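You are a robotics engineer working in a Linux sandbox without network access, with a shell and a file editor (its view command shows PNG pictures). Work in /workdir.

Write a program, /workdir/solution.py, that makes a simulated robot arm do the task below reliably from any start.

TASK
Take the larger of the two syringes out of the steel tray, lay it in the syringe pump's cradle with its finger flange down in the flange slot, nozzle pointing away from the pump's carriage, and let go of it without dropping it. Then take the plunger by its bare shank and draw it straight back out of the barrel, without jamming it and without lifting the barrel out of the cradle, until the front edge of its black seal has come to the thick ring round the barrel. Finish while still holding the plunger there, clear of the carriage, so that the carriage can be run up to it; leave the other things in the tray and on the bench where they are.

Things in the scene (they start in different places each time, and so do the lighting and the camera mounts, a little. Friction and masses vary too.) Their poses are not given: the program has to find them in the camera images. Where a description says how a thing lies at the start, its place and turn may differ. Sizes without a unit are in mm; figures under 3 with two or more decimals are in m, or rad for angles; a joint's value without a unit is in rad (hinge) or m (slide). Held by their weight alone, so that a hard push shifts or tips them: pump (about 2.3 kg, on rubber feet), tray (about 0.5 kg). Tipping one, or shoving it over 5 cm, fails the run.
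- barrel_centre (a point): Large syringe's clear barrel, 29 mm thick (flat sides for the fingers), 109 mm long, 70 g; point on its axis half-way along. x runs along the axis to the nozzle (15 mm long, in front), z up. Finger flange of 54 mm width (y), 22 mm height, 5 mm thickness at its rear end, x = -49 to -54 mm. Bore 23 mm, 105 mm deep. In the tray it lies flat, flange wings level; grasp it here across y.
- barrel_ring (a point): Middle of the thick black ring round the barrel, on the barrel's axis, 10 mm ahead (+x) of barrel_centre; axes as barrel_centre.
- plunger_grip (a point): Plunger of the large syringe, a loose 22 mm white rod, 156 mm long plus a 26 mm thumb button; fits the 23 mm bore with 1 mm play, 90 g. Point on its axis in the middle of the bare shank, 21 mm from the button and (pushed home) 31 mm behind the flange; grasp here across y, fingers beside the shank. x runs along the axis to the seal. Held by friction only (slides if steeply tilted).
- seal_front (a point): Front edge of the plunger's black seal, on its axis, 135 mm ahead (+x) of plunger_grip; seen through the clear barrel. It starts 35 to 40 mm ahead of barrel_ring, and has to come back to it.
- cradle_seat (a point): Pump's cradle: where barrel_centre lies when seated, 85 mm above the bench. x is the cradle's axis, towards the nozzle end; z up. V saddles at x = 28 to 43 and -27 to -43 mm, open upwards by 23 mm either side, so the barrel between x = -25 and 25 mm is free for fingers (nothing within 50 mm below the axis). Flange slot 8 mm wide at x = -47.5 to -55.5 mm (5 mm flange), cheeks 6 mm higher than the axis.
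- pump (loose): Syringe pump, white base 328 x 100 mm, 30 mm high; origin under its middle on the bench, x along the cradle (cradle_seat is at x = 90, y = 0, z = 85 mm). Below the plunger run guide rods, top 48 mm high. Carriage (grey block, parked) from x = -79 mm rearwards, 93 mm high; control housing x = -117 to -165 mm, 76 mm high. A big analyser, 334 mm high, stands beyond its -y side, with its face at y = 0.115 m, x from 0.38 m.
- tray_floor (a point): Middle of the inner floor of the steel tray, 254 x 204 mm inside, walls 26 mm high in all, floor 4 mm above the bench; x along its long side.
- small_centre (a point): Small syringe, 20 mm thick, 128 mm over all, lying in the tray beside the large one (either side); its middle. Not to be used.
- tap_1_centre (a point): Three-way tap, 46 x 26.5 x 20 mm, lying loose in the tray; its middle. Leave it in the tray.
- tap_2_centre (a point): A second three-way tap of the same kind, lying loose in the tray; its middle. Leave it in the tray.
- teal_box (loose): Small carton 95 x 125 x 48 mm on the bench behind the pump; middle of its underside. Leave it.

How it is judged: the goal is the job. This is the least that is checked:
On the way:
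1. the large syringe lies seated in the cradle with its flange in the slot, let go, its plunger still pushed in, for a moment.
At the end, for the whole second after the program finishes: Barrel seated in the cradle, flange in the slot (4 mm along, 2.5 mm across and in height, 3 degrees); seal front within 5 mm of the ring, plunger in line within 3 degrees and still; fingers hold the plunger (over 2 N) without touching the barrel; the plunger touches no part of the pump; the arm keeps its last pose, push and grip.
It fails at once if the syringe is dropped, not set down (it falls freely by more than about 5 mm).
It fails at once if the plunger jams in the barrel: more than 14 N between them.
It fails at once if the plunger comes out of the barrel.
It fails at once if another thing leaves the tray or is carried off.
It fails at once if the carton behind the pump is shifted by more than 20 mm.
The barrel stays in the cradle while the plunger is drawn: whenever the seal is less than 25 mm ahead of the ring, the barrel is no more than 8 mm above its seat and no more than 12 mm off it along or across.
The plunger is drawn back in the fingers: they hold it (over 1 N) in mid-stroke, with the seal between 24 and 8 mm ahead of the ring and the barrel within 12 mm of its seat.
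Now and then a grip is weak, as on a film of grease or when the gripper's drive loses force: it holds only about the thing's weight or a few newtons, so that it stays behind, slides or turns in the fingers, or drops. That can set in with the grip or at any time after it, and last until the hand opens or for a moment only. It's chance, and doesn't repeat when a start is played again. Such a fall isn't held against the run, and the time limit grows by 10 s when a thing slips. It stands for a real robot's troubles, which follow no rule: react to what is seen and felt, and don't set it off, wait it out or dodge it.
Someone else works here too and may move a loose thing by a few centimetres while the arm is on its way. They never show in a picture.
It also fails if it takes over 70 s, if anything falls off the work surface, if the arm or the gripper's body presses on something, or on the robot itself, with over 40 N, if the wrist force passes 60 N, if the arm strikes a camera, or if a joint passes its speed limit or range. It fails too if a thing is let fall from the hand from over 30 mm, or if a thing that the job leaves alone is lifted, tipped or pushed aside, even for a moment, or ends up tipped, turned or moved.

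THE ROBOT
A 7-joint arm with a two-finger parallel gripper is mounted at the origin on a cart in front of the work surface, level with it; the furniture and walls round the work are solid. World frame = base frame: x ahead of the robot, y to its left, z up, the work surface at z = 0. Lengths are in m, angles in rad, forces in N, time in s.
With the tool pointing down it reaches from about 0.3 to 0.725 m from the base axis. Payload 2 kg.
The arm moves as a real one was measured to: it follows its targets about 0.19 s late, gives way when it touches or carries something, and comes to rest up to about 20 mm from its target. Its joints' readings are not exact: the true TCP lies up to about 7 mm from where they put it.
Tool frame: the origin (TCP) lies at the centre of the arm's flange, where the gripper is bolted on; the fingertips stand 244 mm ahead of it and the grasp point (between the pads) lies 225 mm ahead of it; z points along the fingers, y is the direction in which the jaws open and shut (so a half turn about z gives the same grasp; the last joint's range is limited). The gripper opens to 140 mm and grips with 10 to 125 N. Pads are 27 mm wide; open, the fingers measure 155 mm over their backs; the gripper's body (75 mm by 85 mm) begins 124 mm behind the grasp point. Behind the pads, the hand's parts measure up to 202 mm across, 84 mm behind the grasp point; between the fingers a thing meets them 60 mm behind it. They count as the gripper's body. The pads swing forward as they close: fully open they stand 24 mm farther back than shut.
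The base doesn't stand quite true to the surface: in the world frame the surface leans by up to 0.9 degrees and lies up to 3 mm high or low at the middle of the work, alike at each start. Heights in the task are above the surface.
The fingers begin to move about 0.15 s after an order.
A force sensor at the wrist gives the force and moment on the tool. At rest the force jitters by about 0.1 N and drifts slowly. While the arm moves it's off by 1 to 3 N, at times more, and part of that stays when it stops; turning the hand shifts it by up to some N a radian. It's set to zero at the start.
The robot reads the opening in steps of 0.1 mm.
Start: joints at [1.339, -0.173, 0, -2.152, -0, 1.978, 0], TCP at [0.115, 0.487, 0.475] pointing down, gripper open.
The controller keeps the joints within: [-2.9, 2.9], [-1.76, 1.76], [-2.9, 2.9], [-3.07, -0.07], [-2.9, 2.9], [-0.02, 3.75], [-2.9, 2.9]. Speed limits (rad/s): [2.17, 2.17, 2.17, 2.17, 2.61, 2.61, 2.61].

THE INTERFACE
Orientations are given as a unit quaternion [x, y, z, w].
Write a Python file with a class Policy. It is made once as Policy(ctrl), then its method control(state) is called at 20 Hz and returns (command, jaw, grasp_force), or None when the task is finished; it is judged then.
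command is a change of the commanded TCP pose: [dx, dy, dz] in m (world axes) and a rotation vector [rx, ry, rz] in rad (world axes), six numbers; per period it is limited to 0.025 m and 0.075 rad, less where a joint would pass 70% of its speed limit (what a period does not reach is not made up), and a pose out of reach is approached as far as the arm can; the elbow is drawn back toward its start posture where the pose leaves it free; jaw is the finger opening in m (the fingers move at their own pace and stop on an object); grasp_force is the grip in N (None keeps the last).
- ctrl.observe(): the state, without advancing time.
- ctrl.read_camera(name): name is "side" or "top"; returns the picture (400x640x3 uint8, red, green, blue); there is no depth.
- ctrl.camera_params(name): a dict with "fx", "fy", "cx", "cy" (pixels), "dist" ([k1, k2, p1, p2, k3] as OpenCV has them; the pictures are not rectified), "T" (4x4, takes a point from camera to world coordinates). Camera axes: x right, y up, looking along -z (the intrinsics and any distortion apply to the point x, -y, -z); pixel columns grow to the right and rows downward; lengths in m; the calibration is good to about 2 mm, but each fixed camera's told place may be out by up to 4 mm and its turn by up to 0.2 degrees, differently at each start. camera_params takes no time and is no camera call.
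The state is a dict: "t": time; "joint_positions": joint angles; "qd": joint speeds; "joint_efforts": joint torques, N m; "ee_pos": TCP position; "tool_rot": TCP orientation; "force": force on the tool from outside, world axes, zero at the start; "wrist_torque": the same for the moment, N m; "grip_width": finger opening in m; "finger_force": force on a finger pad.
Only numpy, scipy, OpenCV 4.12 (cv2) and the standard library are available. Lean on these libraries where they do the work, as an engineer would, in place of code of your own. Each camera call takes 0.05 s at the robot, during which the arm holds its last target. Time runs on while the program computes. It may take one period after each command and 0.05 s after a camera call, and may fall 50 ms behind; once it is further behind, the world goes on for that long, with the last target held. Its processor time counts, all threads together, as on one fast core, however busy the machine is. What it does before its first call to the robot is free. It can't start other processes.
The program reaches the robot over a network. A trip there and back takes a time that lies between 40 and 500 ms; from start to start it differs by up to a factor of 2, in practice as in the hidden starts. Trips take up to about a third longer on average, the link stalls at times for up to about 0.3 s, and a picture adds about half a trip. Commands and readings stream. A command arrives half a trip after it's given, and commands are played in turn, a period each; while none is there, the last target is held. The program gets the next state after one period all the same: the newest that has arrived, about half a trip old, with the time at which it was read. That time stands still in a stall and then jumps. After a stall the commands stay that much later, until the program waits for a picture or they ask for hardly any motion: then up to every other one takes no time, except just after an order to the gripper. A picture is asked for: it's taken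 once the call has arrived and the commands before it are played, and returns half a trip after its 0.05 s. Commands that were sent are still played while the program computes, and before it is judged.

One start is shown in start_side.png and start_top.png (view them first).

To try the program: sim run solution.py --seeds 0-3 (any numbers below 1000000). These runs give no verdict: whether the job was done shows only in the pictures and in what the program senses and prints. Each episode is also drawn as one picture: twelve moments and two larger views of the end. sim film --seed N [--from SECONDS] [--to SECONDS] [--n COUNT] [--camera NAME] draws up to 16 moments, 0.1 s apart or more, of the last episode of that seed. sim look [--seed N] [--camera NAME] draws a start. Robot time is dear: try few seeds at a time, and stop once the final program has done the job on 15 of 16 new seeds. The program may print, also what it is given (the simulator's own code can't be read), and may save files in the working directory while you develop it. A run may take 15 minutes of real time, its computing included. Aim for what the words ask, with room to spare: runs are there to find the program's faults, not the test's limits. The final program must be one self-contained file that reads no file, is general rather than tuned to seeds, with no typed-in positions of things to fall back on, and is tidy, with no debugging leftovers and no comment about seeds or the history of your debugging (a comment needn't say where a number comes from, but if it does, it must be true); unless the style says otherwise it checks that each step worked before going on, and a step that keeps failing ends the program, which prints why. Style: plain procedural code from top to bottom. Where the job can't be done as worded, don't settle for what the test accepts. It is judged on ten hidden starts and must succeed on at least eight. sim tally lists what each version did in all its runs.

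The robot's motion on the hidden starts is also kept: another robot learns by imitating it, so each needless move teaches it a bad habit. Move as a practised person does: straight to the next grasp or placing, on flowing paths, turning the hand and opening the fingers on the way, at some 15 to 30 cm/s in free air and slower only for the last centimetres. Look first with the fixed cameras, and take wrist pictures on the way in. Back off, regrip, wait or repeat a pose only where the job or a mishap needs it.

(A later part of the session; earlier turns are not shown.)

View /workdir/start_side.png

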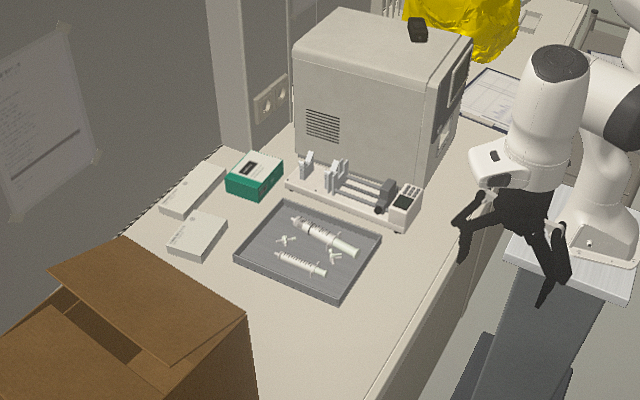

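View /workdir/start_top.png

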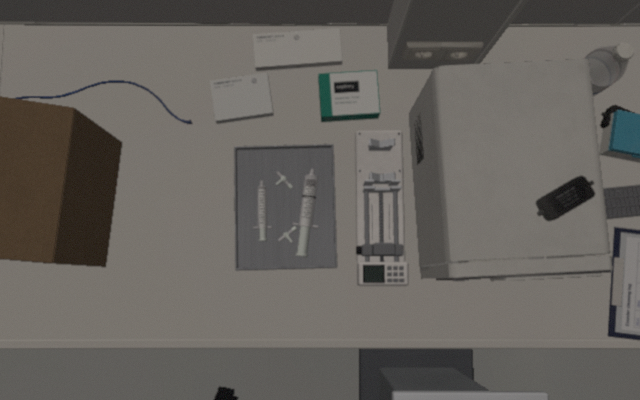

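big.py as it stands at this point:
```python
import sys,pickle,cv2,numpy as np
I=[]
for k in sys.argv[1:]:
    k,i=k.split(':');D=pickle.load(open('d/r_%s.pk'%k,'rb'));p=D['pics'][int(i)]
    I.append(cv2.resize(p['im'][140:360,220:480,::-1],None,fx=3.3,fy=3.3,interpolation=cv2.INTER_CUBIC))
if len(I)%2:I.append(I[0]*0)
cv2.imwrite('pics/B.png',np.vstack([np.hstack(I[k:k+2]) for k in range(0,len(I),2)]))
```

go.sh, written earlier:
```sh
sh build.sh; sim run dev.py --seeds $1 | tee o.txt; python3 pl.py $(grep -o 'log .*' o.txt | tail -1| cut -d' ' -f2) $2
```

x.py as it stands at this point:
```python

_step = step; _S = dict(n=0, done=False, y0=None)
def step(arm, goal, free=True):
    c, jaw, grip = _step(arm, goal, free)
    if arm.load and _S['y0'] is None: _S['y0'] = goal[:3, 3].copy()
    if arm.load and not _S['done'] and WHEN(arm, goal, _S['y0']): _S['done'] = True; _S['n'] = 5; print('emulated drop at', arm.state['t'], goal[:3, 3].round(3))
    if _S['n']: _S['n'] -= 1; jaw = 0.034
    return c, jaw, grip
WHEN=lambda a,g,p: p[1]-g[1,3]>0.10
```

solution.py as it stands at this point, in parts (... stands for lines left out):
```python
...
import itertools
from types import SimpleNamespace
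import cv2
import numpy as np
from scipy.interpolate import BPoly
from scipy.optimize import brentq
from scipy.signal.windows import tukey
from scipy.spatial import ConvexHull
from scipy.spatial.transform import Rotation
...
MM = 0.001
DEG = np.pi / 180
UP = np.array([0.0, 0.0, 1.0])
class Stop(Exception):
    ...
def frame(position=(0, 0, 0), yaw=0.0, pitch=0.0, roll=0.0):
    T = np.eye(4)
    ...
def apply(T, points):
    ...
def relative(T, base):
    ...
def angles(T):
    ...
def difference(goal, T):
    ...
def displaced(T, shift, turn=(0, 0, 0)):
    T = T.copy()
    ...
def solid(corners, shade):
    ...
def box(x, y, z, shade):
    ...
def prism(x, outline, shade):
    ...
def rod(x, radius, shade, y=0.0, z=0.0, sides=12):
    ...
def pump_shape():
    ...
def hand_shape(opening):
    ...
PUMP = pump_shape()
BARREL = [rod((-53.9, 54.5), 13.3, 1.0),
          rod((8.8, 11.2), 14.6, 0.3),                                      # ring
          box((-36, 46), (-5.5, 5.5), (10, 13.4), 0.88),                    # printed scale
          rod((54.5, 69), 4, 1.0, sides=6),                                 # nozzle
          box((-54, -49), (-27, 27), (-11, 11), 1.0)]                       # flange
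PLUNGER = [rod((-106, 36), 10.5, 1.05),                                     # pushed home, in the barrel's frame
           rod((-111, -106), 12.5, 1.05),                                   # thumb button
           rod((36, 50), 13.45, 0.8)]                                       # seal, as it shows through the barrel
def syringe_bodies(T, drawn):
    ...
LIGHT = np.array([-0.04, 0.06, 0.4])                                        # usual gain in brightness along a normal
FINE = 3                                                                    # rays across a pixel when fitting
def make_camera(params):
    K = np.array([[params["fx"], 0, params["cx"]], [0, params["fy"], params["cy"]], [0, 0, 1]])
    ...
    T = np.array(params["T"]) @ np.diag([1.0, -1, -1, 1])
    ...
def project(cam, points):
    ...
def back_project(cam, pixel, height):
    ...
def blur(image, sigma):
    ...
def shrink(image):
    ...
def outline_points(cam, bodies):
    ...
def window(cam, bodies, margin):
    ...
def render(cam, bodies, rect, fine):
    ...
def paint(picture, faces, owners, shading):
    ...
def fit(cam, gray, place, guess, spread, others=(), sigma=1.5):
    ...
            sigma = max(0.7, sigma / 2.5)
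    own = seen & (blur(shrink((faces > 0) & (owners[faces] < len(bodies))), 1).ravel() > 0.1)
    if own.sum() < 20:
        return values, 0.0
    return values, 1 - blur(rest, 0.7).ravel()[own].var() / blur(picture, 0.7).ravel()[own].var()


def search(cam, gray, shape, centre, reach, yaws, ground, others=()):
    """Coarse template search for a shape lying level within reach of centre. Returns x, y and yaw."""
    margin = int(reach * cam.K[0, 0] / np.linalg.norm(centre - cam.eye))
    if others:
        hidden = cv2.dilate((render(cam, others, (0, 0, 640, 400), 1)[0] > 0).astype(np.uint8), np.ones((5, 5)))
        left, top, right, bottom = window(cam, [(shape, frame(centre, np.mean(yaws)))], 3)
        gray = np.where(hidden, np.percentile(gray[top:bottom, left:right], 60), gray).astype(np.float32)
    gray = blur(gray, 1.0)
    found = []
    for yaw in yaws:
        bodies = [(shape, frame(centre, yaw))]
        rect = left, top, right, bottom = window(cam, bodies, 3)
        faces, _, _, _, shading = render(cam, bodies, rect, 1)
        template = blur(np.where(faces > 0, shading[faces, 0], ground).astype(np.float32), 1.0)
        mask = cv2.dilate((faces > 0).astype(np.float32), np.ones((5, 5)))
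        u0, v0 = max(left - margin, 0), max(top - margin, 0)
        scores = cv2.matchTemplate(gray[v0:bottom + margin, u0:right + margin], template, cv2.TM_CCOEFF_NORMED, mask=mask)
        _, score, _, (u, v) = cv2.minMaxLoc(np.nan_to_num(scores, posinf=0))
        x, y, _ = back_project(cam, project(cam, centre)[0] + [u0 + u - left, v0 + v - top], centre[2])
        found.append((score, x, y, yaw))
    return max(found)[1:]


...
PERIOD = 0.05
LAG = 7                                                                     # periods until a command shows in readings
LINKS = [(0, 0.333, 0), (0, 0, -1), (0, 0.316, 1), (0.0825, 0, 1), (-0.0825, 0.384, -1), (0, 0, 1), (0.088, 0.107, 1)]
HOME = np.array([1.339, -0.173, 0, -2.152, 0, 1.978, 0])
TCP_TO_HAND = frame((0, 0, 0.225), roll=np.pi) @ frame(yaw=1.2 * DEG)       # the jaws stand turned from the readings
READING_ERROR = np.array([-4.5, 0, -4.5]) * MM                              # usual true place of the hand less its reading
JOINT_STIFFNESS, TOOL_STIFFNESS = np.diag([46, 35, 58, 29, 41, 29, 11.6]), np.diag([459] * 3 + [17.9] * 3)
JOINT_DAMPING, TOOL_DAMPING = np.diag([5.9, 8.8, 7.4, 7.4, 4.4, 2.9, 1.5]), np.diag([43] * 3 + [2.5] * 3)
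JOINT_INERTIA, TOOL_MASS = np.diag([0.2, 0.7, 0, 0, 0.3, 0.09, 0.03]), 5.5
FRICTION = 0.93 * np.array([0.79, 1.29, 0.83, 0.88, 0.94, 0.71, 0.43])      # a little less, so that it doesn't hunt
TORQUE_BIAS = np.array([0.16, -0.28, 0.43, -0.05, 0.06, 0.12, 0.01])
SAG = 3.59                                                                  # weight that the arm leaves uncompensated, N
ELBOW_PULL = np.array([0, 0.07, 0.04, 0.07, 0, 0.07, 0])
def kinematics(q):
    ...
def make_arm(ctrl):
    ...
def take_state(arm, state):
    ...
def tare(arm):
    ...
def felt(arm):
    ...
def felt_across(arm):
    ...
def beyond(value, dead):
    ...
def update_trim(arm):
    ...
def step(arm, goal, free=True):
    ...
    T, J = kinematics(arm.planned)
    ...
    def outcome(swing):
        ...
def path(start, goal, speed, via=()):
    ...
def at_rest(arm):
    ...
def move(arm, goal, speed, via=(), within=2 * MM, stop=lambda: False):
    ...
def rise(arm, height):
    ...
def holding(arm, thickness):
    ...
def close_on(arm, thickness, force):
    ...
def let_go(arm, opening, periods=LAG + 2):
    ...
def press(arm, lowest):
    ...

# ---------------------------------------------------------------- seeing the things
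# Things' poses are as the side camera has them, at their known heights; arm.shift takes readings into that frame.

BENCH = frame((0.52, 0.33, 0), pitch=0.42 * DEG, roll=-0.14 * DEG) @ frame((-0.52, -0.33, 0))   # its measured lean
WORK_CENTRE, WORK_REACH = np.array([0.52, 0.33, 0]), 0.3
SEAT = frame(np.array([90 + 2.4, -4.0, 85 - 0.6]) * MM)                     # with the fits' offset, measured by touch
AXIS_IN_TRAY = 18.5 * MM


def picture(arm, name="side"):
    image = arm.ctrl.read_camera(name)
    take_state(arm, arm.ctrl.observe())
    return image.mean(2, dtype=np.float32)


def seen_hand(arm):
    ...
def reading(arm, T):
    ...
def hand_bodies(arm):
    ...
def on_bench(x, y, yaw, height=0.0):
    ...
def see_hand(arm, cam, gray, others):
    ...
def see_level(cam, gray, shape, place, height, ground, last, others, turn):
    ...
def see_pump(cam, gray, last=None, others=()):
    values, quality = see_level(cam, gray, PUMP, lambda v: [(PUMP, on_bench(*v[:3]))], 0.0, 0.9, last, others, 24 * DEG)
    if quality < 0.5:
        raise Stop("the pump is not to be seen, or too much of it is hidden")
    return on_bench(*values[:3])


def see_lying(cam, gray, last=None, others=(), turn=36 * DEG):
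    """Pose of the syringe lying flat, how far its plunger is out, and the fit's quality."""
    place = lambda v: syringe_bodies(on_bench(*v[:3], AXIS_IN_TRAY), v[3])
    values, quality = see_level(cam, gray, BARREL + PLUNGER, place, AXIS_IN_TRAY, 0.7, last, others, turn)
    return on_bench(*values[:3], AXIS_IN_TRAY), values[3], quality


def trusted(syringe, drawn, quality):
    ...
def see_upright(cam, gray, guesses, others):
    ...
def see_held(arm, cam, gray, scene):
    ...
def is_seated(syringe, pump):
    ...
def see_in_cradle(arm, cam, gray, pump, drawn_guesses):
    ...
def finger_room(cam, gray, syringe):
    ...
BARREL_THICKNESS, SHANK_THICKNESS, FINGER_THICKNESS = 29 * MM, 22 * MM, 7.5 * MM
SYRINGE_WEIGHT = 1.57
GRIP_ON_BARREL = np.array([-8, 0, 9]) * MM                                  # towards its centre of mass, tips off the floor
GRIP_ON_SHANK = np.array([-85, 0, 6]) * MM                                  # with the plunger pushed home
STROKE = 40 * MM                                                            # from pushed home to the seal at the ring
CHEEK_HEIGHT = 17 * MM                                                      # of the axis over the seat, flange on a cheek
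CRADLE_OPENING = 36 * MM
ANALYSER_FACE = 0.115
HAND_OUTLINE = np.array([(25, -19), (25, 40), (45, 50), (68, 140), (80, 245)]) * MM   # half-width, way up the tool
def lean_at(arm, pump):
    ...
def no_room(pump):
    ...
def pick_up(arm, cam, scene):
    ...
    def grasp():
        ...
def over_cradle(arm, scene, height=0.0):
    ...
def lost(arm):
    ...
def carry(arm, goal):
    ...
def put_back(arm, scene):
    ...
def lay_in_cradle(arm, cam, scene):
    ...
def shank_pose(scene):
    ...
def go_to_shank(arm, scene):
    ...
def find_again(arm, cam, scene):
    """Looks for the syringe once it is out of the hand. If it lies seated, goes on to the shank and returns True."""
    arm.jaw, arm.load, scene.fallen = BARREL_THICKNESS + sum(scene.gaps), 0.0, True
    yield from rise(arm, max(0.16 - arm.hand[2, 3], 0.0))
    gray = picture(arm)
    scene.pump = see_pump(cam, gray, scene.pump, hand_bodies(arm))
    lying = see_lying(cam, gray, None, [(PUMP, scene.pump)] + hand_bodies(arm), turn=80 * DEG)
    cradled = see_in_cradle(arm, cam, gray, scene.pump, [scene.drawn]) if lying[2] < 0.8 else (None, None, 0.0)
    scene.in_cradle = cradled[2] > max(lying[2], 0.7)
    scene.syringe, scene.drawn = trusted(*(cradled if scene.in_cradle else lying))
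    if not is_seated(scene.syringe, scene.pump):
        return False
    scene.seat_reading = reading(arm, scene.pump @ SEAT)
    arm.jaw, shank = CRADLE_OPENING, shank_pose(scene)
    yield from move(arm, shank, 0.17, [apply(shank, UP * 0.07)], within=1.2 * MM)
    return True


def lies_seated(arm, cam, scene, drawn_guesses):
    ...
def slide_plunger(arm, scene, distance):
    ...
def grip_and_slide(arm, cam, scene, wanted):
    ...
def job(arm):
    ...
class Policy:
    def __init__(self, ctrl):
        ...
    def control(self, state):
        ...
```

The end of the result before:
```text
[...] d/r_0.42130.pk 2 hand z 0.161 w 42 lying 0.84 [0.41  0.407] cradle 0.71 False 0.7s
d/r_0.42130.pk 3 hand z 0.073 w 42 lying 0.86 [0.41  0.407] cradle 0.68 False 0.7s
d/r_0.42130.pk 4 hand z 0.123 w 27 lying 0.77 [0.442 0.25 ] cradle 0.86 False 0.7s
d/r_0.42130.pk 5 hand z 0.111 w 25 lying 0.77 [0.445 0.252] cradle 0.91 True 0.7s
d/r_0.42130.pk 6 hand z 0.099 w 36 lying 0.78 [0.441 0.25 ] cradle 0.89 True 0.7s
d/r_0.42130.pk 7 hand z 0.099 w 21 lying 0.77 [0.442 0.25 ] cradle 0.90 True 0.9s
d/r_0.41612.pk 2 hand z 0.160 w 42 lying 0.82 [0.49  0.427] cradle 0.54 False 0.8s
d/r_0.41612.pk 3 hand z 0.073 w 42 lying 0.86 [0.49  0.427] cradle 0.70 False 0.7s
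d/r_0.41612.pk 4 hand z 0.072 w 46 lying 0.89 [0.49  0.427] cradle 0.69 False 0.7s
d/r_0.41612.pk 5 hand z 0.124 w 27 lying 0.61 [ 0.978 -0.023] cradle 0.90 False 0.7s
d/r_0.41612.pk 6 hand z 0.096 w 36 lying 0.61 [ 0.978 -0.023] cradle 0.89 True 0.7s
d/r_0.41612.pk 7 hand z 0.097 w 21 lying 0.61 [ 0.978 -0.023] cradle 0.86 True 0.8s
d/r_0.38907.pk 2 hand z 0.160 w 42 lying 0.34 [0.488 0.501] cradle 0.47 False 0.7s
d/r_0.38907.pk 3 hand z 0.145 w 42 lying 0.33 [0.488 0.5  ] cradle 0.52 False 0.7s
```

```bash
cd /workdir && cat > t15.py <<'E'
from solution import *
import pickle,glob,os,time
def evidence(cam, gray, bodies, others):
    rect = left, top, right, bottom = window(cam, bodies, 5)
    errors=[]
    for shown in bodies + others, others:
        faces, _, _, owners, shading = render(cam, shown, rect, FINE)
        if not errors: own = (shrink((faces > 0) & (owners[faces] < len(bodies))) > 0)&(shrink(np.isnan(shading)[faces,0])==0)
        errors.append((blur(paint(gray[top:bottom, left:right], faces, owners, shading)[1],0.7)[own]**2).sum())
    return 1-errors[0]/errors[1]
for f in sorted(glob.glob('d/r_*.pk'),key=os.path.getmtime):
    D=pickle.load(open(f,'rb'));cam=make_camera(D['par']['side']);P=[p for p in D['pics'] if p['name']=='side'];G=lambda p:p['im'].mean(2,dtype=np.float32)
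    if len(P)<3: continue
    pump=see_pump(cam,G(P[0]));a=make_arm(None)
    for i,p in enumerate(P):
        if i in (0,1) : continue
        take_state(a,p['st']);pump=see_pump(cam,G(p),pump,hand_bodies(a));o=[(PUMP,pump)]+hand_bodies(a);out=''
        place = lambda v: syringe_bodies(on_bench(*v[:3], AXIS_IN_TRAY), v[3])
        for g in .7,1.0:
            v,q=see_level(cam,G(p),BARREL+PLUNGER,place,AXIS_IN_TRAY,g,None,o,80*DEG);out+=' | lying %.2f %5.2f %s'%(q,evidence(cam,G(p),place(v),o),v[:2].round(3))
        c=see_in_cradle(a,cam,G(p),pump,[.002,.04])
        print(f[4:9],i,'z %.3f w %.0f'%(a.hand[2,3],p['st']['grip_width']*1e3),out,'| cradle %.2f %5.2f'%(c[2],evidence(cam,G(p),syringe_bodies(*c[:2]),o)),is_seated(c[0],pump))
E
python3 t15.py
```

View /workdir/pics/P.png

```text
0.394 2 z 0.124 w 27  | lying 0.61 -0.26 [ 0.979 -0.036] | lying 0.54  0.13 [0.476 0.295] | cradle 0.45  0.17 False
0.394 3 z 0.098 w 36  | lying 0.61 -0.26 [ 0.98  -0.041] | lying 0.54  0.13 [0.476 0.295] | cradle 0.75  0.82 True
0.394 4 z 0.097 w 21  | lying 0.60 -0.28 [ 0.979 -0.036] | lying 0.54  0.13 [0.476 0.295] | cradle 0.79  0.81 True
0.389 2 z 0.126 w 27  | lying 0.29 -0.55 [0.525 0.473] | lying 0.77 -0.64 [0.486 0.315] | cradle 0.85  0.83 False
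0.389 3 z 0.097 w 36  | lying 0.30 -0.57 [0.525 0.473] | lying 0.77 -0.64 [0.486 0.315] | cradle 0.84  0.85 True
0.389 4 z 0.097 w 21  | lying 0.29 -0.57 [0.526 0.473] | lying 0.77 -0.64 [0.486 0.315] | cradle 0.85  0.90 True
0.398 2 z 0.123 w 27  | lying 0.73 -0.54 [0.539 0.289] | lying 0.72 -0.66 [0.564 0.291] | cradle 0.84  0.71 False
0.398 3 z 0.096 w 36  | lying 0.60 -0.27 [ 0.972 -0.019] | lying 0.72 -0.64 [0.564 0.291] | cradle 0.90  0.79 True
0.398 4 z 0.096 w 21  | lying 0.60 -0.28 [ 0.971 -0.019] | lying 0.72 -0.65 [0.564 0.291] | cradle 0.90  0.89 True
0.400 2 z 0.123 w 27  | lying 0.46 -0.98 [0.517 0.426] | lying 0.68 -0.66 [0.438 0.263] | cradle 0.70  0.70 False
0.400 3 z 0.096 w 36  | lying 0.45 -0.95 [0.517 0.426] | lying 0.69 -0.68 [0.438 0.263] | cradle 0.65  0.63 False
0.400 4 z 0.097 w 21  | lying 0.46 -0.95 [0.517 0.426] | lying 0.68 -0.66 [0.438 0.263] | cradle 0.82  0.74 True
0.399 2 z 0.123 w 27  | lying 0.64 -1.14 [0.554 0.258] | lying 0.62 -0.67 [0.507 0.482] | cradle 0.78  0.70 False
0.399 3 z 0.097 w 36  | lying 0.63 -1.12 [0.532 0.26 ] | lying 0.61 -0.72 [0.505 0.482] | cradle 0.84  0.74 True
0.399 4 z 0.097 w 21  | lying 0.64 -1.10 [0.56  0.257] | lying 0.61 -0.71 [0.505 0.482] | cradle 0.83  0.87 True
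0.387 2 z 0.123 w 27  | lying 0.77 -0.33 [0.438 0.261] | lying 0.62 -0.61 [0.393 0.475] | cradle 0.84  0.80 False
0.387 3 z 0.096 w 36  | lying 0.77 -0.33 [0.438 0.261] | lying 0.63 -0.60 [0.393 0.475] | cradle 0.85  0.90 True
0.387 4 z 0.096 w 21  | lying 0.77 -0.34 [0.438 0.261] | lying 0.63 -0.60 [0.393 0.475] | cradle 0.83  0.86 True
0.387 2 z 0.160 w 42  | lying 0.90  0.73 [0.528 0.343] | lying 0.89  0.69 [0.528 0.344] | cradle 0.65  0.55 False
0.387 3 z 0.073 w 42  | lying 0.90  0.77 [0.528 0.343] | lying 0.89  0.74 [0.528 0.344] | cradle 0.61  0.63 False
0.387 4 z 0.124 w 27  | lying 0.68 -0.93 [0.502 0.275] | lying 0.70 -0.66 [0.571 0.284] | cradle 0.89  0.87 False
0.387 5 z 0.096 w 36  | lying 0.68 -0.94 [0.516 0.275] | lying 0.69 -0.71 [0.579 0.285] | cradle 0.88  0.92 True
0.387 6 z 0.097 w 21  | lying 0.68 -0.96 [0.509 0.275] | lying 0.69 -0.71 [0.579 0.285] | cradle 0.88  0.92 True
0.421 2 z 0.161 w 42  | lying 0.84  0.49 [0.41  0.407] | lying 0.84  0.42 [0.409 0.41 ] | cradle 0.71 -1.35 False
0.421 3 z 0.073 w 42  | lying 0.86  0.58 [0.409 0.407] | lying 0.86  0.55 [0.409 0.409] | cradle 0.68 -1.52 False
0.421 4 z 0.123 w 27  | lying 0.77 -0.41 [0.442 0.25 ] | lying 0.79 -0.37 [0.4   0.252] | cradle 0.86  0.80 False
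0.421 5 z 0.111 w 25  | lying 0.77 -0.40 [0.444 0.252] | lying 0.78 -0.36 [0.4   0.252] | cradle 0.91  0.90 True
0.421 6 z 0.099 w 36  | lying 0.78 -0.41 [0.441 0.25 ] | lying 0.79 -0.36 [0.4   0.252] | cradle 0.89  0.88 True
0.421 7 z 0.099 w 21  | lying 0.77 -0.43 [0.442 0.25 ] | lying 0.79 -0.35 [0.402 0.252] | cradle 0.90  0.92 True
0.416 2 z 0.160 w 42  | lying 0.82  0.47 [0.49  0.427] | lying 0.62 -0.77 [0.436 0.559] | cradle 0.54 -1.95 False
0.416 3 z 0.073 w 42  | lying 0.86  0.41 [0.49  0.427] | lying 0.77 -0.60 [0.434 0.348] | cradle 0.70  0.59 False
0.416 4 z 0.072 w 46  | lying 0.89  0.35 [0.49  0.427] | lying 0.78 -0.61 [0.434 0.348] | cradle 0.69  0.58 False
0.416 5 z 0.124 w 27  | lying 0.61 -0.22 [ 0.978 -0.023] | lying 0.73 -0.89 [0.533 0.345] | cradle 0.90  0.88 False
0.416 6 z 0.096 w 36  | lying 0.61 -0.22 [ 0.978 -0.023] | lying 0.72 -0.88 [0.533 0.345] | cradle 0.89  0.91 True
0.416 7 z 0.097 w 21  | lying 0.61 -0.21 [ 0.978 -0.023] | lying 0.72 -0.90 [0.533 0.345] | cradle 0.86  0.92 True
0.389 2 z 0.160 w 42  | lying 0.34 -0.64 [0.488 0.5  ] | lying 0.85  0.73 [0.58  0.312] | cradle 0.47 -0.49 False
0.389 3 z 0.145 w 42  | lying 0.33 -0.61 [0.488 0.5  ] | lying 0.85  0.72 [0.58  0.312] | cradle 0.52 -0.37 False
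```

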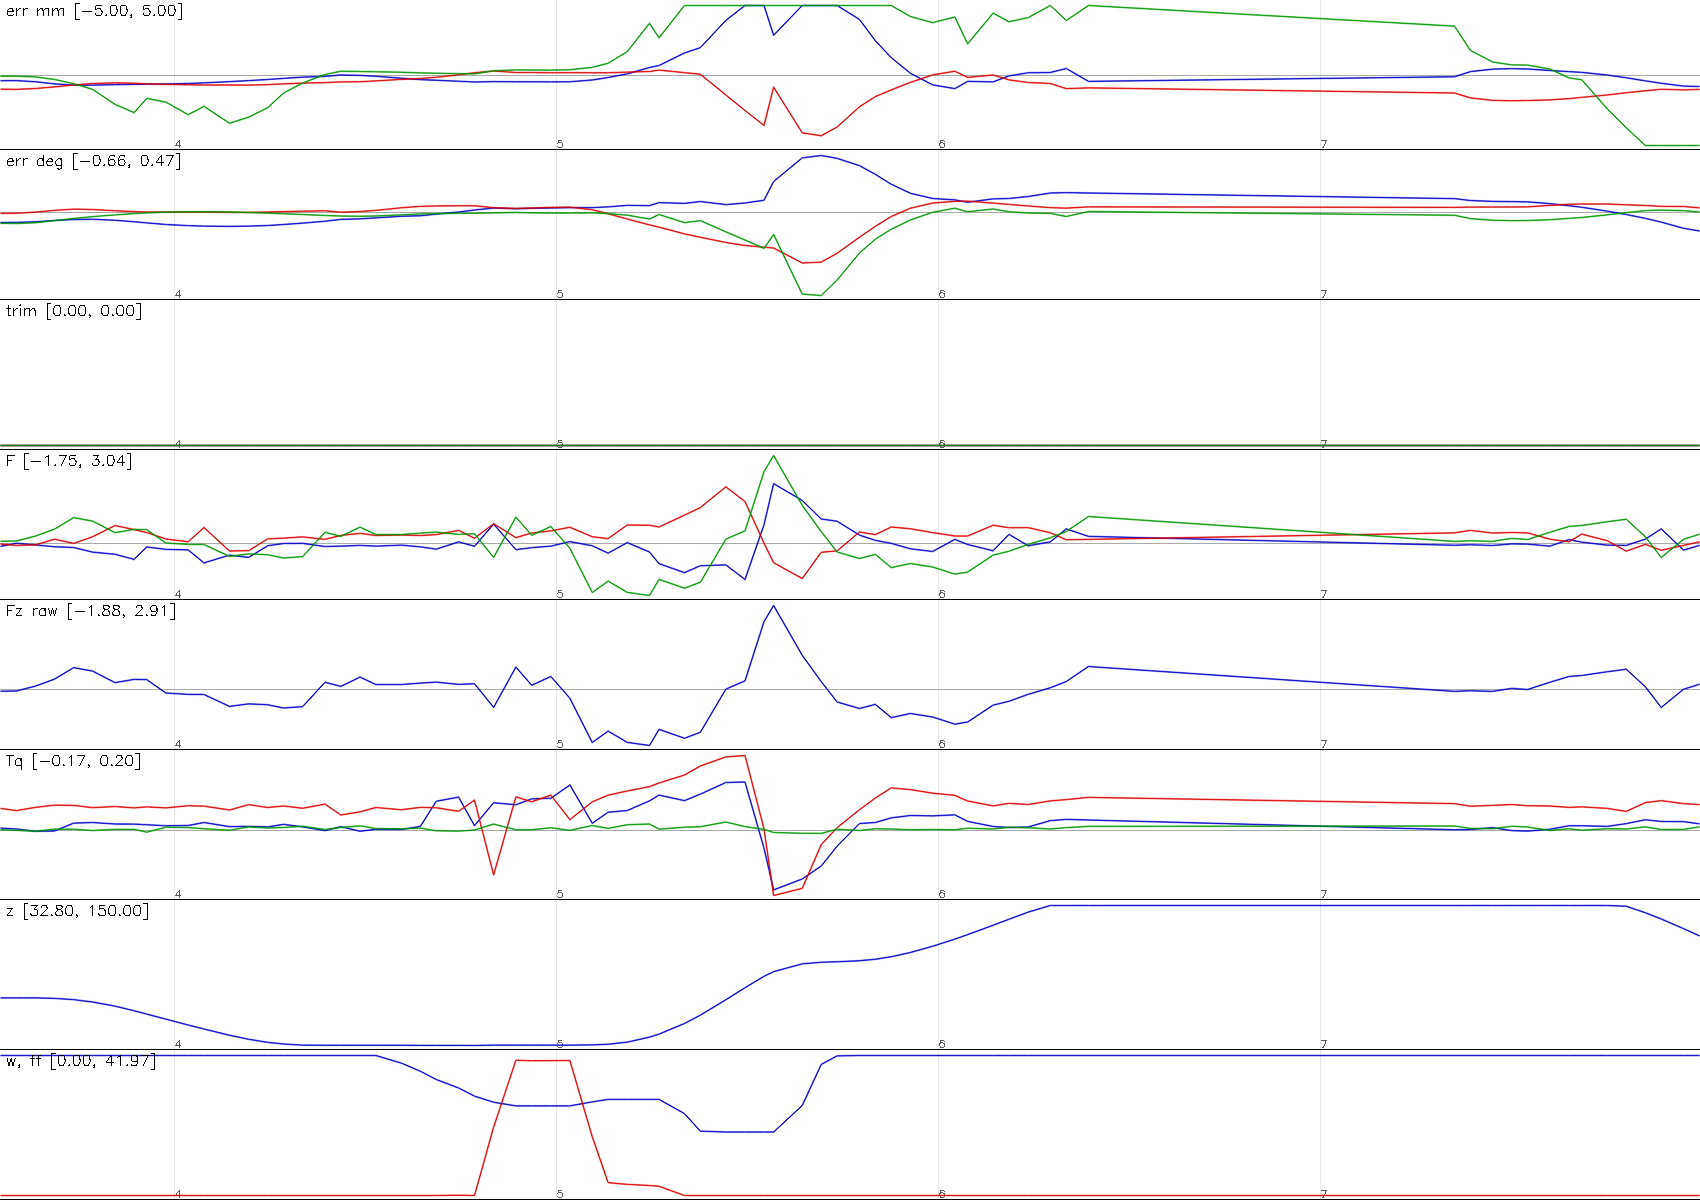

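```bash
cd /workdir && cat > t15.py <<'E'
from solution import *
import pickle,glob,os,time
for f in sorted(glob.glob('d/r_*.pk'),key=os.path.getmtime):
    D=pickle.load(open(f,'rb'));cam=make_camera(D['par']['side']);P=[p for p in D['pics'] if p['name']=='side'];G=lambda p:p['im'].mean(2,dtype=np.float32)
    if len(P)<3: continue
    pump=see_pump(cam,G(P[0]));a=make_arm(None)
    for i,p in enumerate(P):
        if i in (0,1) : continue
        take_state(a,p['st']);pump=see_pump(cam,G(p),pump,hand_bodies(a));o=[(PUMP,pump)]+hand_bodies(a);out=''
        place = lambda v: syringe_bodies(on_bench(*v[:3], AXIS_IN_TRAY), v[3])
        for g in .7,1.0:
            s=search(cam,G(p),BARREL+PLUNGER,WORK_CENTRE+UP*AXIS_IN_TRAY,WORK_REACH,np.arange(-80,81,4)*DEG,g,o)
            v,q=fit(cam,G(p),place,[*s,.0025],[.01,.01,.05,.004],hand_bodies(a));out+=' | lying %.2f %s'%(q,v[:3].round(3))
        print(f[4:11],i,'z %.3f w %.0f'%(a.hand[2,3],p['st']['grip_width']*1e3),out)
E
python3 t15.py
```

```text
0.39458 2 z 0.124 w 27  | lying 0.61 [ 0.979 -0.036  1.477] | lying 0.41 [ 0.478  0.294 -0.003]
0.39458 3 z 0.098 w 36  | lying 0.61 [ 0.98  -0.041  1.46 ] | lying 0.42 [ 0.477  0.294 -0.003]
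0.39458 4 z 0.097 w 21  | lying 0.60 [ 0.979 -0.036  1.474] | lying 0.41 [ 0.477  0.294 -0.003]
0.38994 2 z 0.126 w 27  | lying 0.29 [0.525 0.473 0.044] | lying 0.77 [0.486 0.315 0.083]
0.38994 3 z 0.097 w 36  | lying 0.30 [0.525 0.473 0.045] | lying 0.77 [0.486 0.315 0.084]
0.38994 4 z 0.097 w 21  | lying 0.29 [0.526 0.473 0.044] | lying 0.77 [0.486 0.315 0.084]
0.39803 2 z 0.123 w 27  | lying 0.70 [0.54  0.289 0.069] | lying 0.72 [ 0.564  0.291 -0.011]
0.39803 3 z 0.096 w 36  | lying 0.60 [ 0.972 -0.019  1.465] | lying 0.72 [ 0.564  0.291 -0.015]
0.39803 4 z 0.096 w 21  | lying 0.60 [ 0.971 -0.019  1.467] | lying 0.72 [ 0.564  0.291 -0.015]
0.40008 2 z 0.123 w 27  | lying 0.46 [ 0.517  0.426 -0.095] | lying 0.68 [ 0.439  0.263 -0.016]
0.40008 3 z 0.096 w 36  | lying 0.45 [ 0.517  0.426 -0.097] | lying 0.68 [ 0.439  0.263 -0.017]
0.40008 4 z 0.097 w 21  | lying 0.46 [ 0.517  0.426 -0.096] | lying 0.68 [ 0.439  0.263 -0.016]
0.39939 2 z 0.123 w 27  | lying 0.51 [ 0.562  0.249 -0.118] | lying 0.62 [ 0.507  0.482 -0.139]
0.39939 3 z 0.097 w 36  | lying 0.53 [ 0.541  0.251 -0.118] | lying 0.61 [ 0.505  0.482 -0.14 ]
0.39939 4 z 0.097 w 21  | lying 0.49 [ 0.569  0.248 -0.116] | lying 0.61 [ 0.505  0.482 -0.14 ]
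0.38792 2 z 0.123 w 27  | lying 0.73 [0.44  0.259 0.094] | lying 0.62 [0.393 0.475 0.035]
0.38792 3 z 0.096 w 36  | lying 0.73 [0.441 0.257 0.11 ] | lying 0.63 [0.393 0.475 0.034]
0.38792 4 z 0.096 w 21  | lying 0.73 [0.44  0.259 0.095] | lying 0.63 [0.393 0.475 0.033]
0.38746 2 z 0.160 w 42  | lying 0.90 [0.528 0.343 0.071] | lying 0.89 [0.528 0.344 0.069]
0.38746 3 z 0.073 w 42  | lying 0.90 [0.528 0.343 0.073] | lying 0.89 [0.528 0.344 0.07 ]
0.38746 4 z 0.124 w 27  | lying 0.56 [0.515 0.265 0.028] | lying 0.71 [0.57  0.285 0.05 ]
0.38746 5 z 0.096 w 36  | lying 0.51 [0.53  0.266 0.028] | lying 0.70 [0.579 0.285 0.06 ]
0.38746 6 z 0.097 w 21  | lying 0.54 [0.522 0.265 0.028] | lying 0.70 [0.579 0.285 0.048]
0.42130 2 z 0.161 w 42  | lying 0.84 [0.41  0.407 0.21 ] | lying 0.84 [0.409 0.41  0.211]
0.42130 3 z 0.073 w 42  | lying 0.86 [0.409 0.407 0.211] | lying 0.86 [0.409 0.409 0.21 ]
0.42130 4 z 0.123 w 27  | lying 0.77 [0.445 0.25  0.182] | lying 0.78 [0.404 0.252 0.143]
0.42130 5 z 0.111 w 25  | lying 0.76 [0.447 0.251 0.18 ] | lying 0.78 [0.405 0.252 0.141]
0.42130 6 z 0.099 w 36  | lying 0.77 [0.446 0.25  0.179] | lying 0.78 [0.404 0.252 0.141]
0.42130 7 z 0.099 w 21  | lying 0.76 [0.445 0.25  0.182] | lying 0.79 [0.405 0.253 0.142]
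0.41612 2 z 0.160 w 42  | lying 0.82 [ 0.49   0.427 -0.386] | lying 0.62 [ 0.436  0.559 -0.07 ]
0.41612 3 z 0.073 w 42  | lying 0.86 [ 0.49   0.427 -0.386] | lying 0.77 [ 0.434  0.348 -0.029]
0.41612 4 z 0.072 w 46  | lying 0.89 [ 0.49   0.427 -0.385] | lying 0.78 [ 0.434  0.348 -0.031]
0.41612 5 z 0.124 w 27  | lying 0.61 [ 0.978 -0.023  1.483] | lying 0.73 [ 0.533  0.345 -0.037]
0.41612 6 z 0.096 w 36  | lying 0.61 [ 0.978 -0.023  1.48 ] | lying 0.72 [ 0.533  0.345 -0.041]
0.41612 7 z 0.097 w 21  | lying 0.61 [ 0.978 -0.023  1.481] | lying 0.72 [ 0.533  0.345 -0.04 ]
0.38907 2 z 0.160 w 42  | lying 0.34 [0.488 0.5   0.106] | lying 0.73 [0.58  0.312 0.095]
0.38907 3 z 0.145 w 42  | lying 0.33 [0.488 0.5   0.106] | lying 0.72 [0.58  0.312 0.095]
```

```bash
cd /workdir && python3 - <<'E'
s=open('solution.py').read()
def rep(a,b):
    global s
    assert s.count(a)==1,a
    s=s.replace(a,b)
def cut(a,b,new):
    global s
    i=s.index(a);j=s.index(b,i);s=s[:i]+new+s[j:]
rep('def search(','''def evidence(cam, gray, bodies, others):
    """Share of the misfit where the bodies show that is gone when they are painted in; negative if they aren't there."""
    rect = left, top, right, bottom = window(cam, bodies, 5)
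    views = [render(cam, shown, rect, FINE) for shown in (bodies + others, others)]
    faces, _, _, owners, shading = views[0]
    own = (shrink((faces > 0) & (owners[faces] < len(bodies))) > 0) & (shrink(np.isnan(shading)[faces, 0]) == 0)
    misfit = [np.sum(blur(paint(gray[top:bottom, left:right], v[0], *v[3:])[1], 0.7)[own] ** 2) + 1 for v in views]
    return 1 - misfit[0] / misfit[1]


def search(''')
rep('''def see_lying(cam, gray, last=None, others=(), turn=36 * DEG):''','''def see_lying(cam, gray, last=None, others=(), turn=36 * DEG, ground=TRAY_SHADE):''')
rep("AXIS_IN_TRAY, 0.7, last","AXIS_IN_TRAY, ground, last")
rep("AXIS_IN_TRAY = 18.5 * MM\n","AXIS_IN_TRAY = 18.5 * MM\nTRAY_SHADE, BENCH_SHADE = 0.7, 1.0\n")
cut("    lying = see_lying(cam, gray, None","    if not is_seated(scene.syringe",'''    others = [(PUMP, scene.pump)] + hand_bodies(arm)
    for ground in TRAY_SHADE, BENCH_SHADE:
        scene.syringe, drawn, _ = see_lying(cam, gray, None, others, 80 * DEG, ground)
        if evidence(cam, gray, syringe_bodies(scene.syringe, drawn), others) > 0.25:
            scene.drawn, scene.in_cradle = drawn, False
            return False
    scene.syringe, scene.drawn, quality = see_in_cradle(arm, cam, gray, scene.pump, [scene.drawn])
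    if quality < 0.73:
        raise Stop("the syringe has fallen and lies neither flat nor in the cradle")
    scene.in_cradle = True
''')
open('solution.py','w').write(s)
E
(cat x0.py; echo "WHEN=lambda a,g,p: p[1]-g[1,3]>0.10") > x.py; X=x.py sh go.sh 203 0
(cat x0.py | sed "s/_S\['n'\] = 5/_S['n'] = 9/"; echo "WHEN=lambda a,g,p: p[1]-g[1,3]>0.06 and g[2,3]<0.122 and a.history[0][0][2,3]>g[2,3]") > x.py; X=x.py sh go.sh 200 0
```

```text
seed 203: ran (12.52 s, 3.43 s of it while the program computed)
  peaks (forces smoothed over 0.04 s; joint_speed as a share of its limit): {'wrist_N': 2.94, 'joint_speed': 0.2}; upsets: ['pump was moved 23 mm at 6.8 s']
  printed:
    1.0-6.0 pick_up True
    emulated drop at 7.0083 [0.549 0.293 0.148]
    6.0-7.6 lay_in_cradle False
    The syringe is out of the hand; looking for it.
    Stopped: the syringe has fallen and lies neither flat nor in the cradle
    p90 s87 s81 s81 h94 s91 p92 p92 s34 s55 s49 s54 s62 s60 log 0.38907
seed 203 drawn, picture: /workdir/pics/film_37_203.png
1 run
seed 200: ran (19.42 s, 2.27 s of it while the program computed)
  peaks (forces smoothed over 0.04 s; joint_speed as a share of its limit): {'wrist_N': 2.75, 'joint_speed': 0.28}
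  printed:
    1.1-5.7 pick_up True
    emulated drop at 8.55 [0.577 0.184 0.122]
    5.7-9.3 lay_in_cradle False
    The syringe is out of the hand; looking for it.
    9.3-12.7 find_again True
    The plunger has slid out on the way; pushing it back in first.
    13.3-14.3 slide_plunger True
    16.0-17.7 slide_plunger True
    Done: the seal is -0.4 mm from the ring.
    p90 s86 s84 s85 h91 s90 p91 h93 s91 p82 s61 s63 s90 s89 s90 s89 s90 log 0.41612
seed 200 drawn, picture: /workdir/pics/film_38_200.png
1 run
```

```bash
cd /workdir && python3 big.py 0.38907:3 0.41612:4
```

View /workdir/pics/B.png

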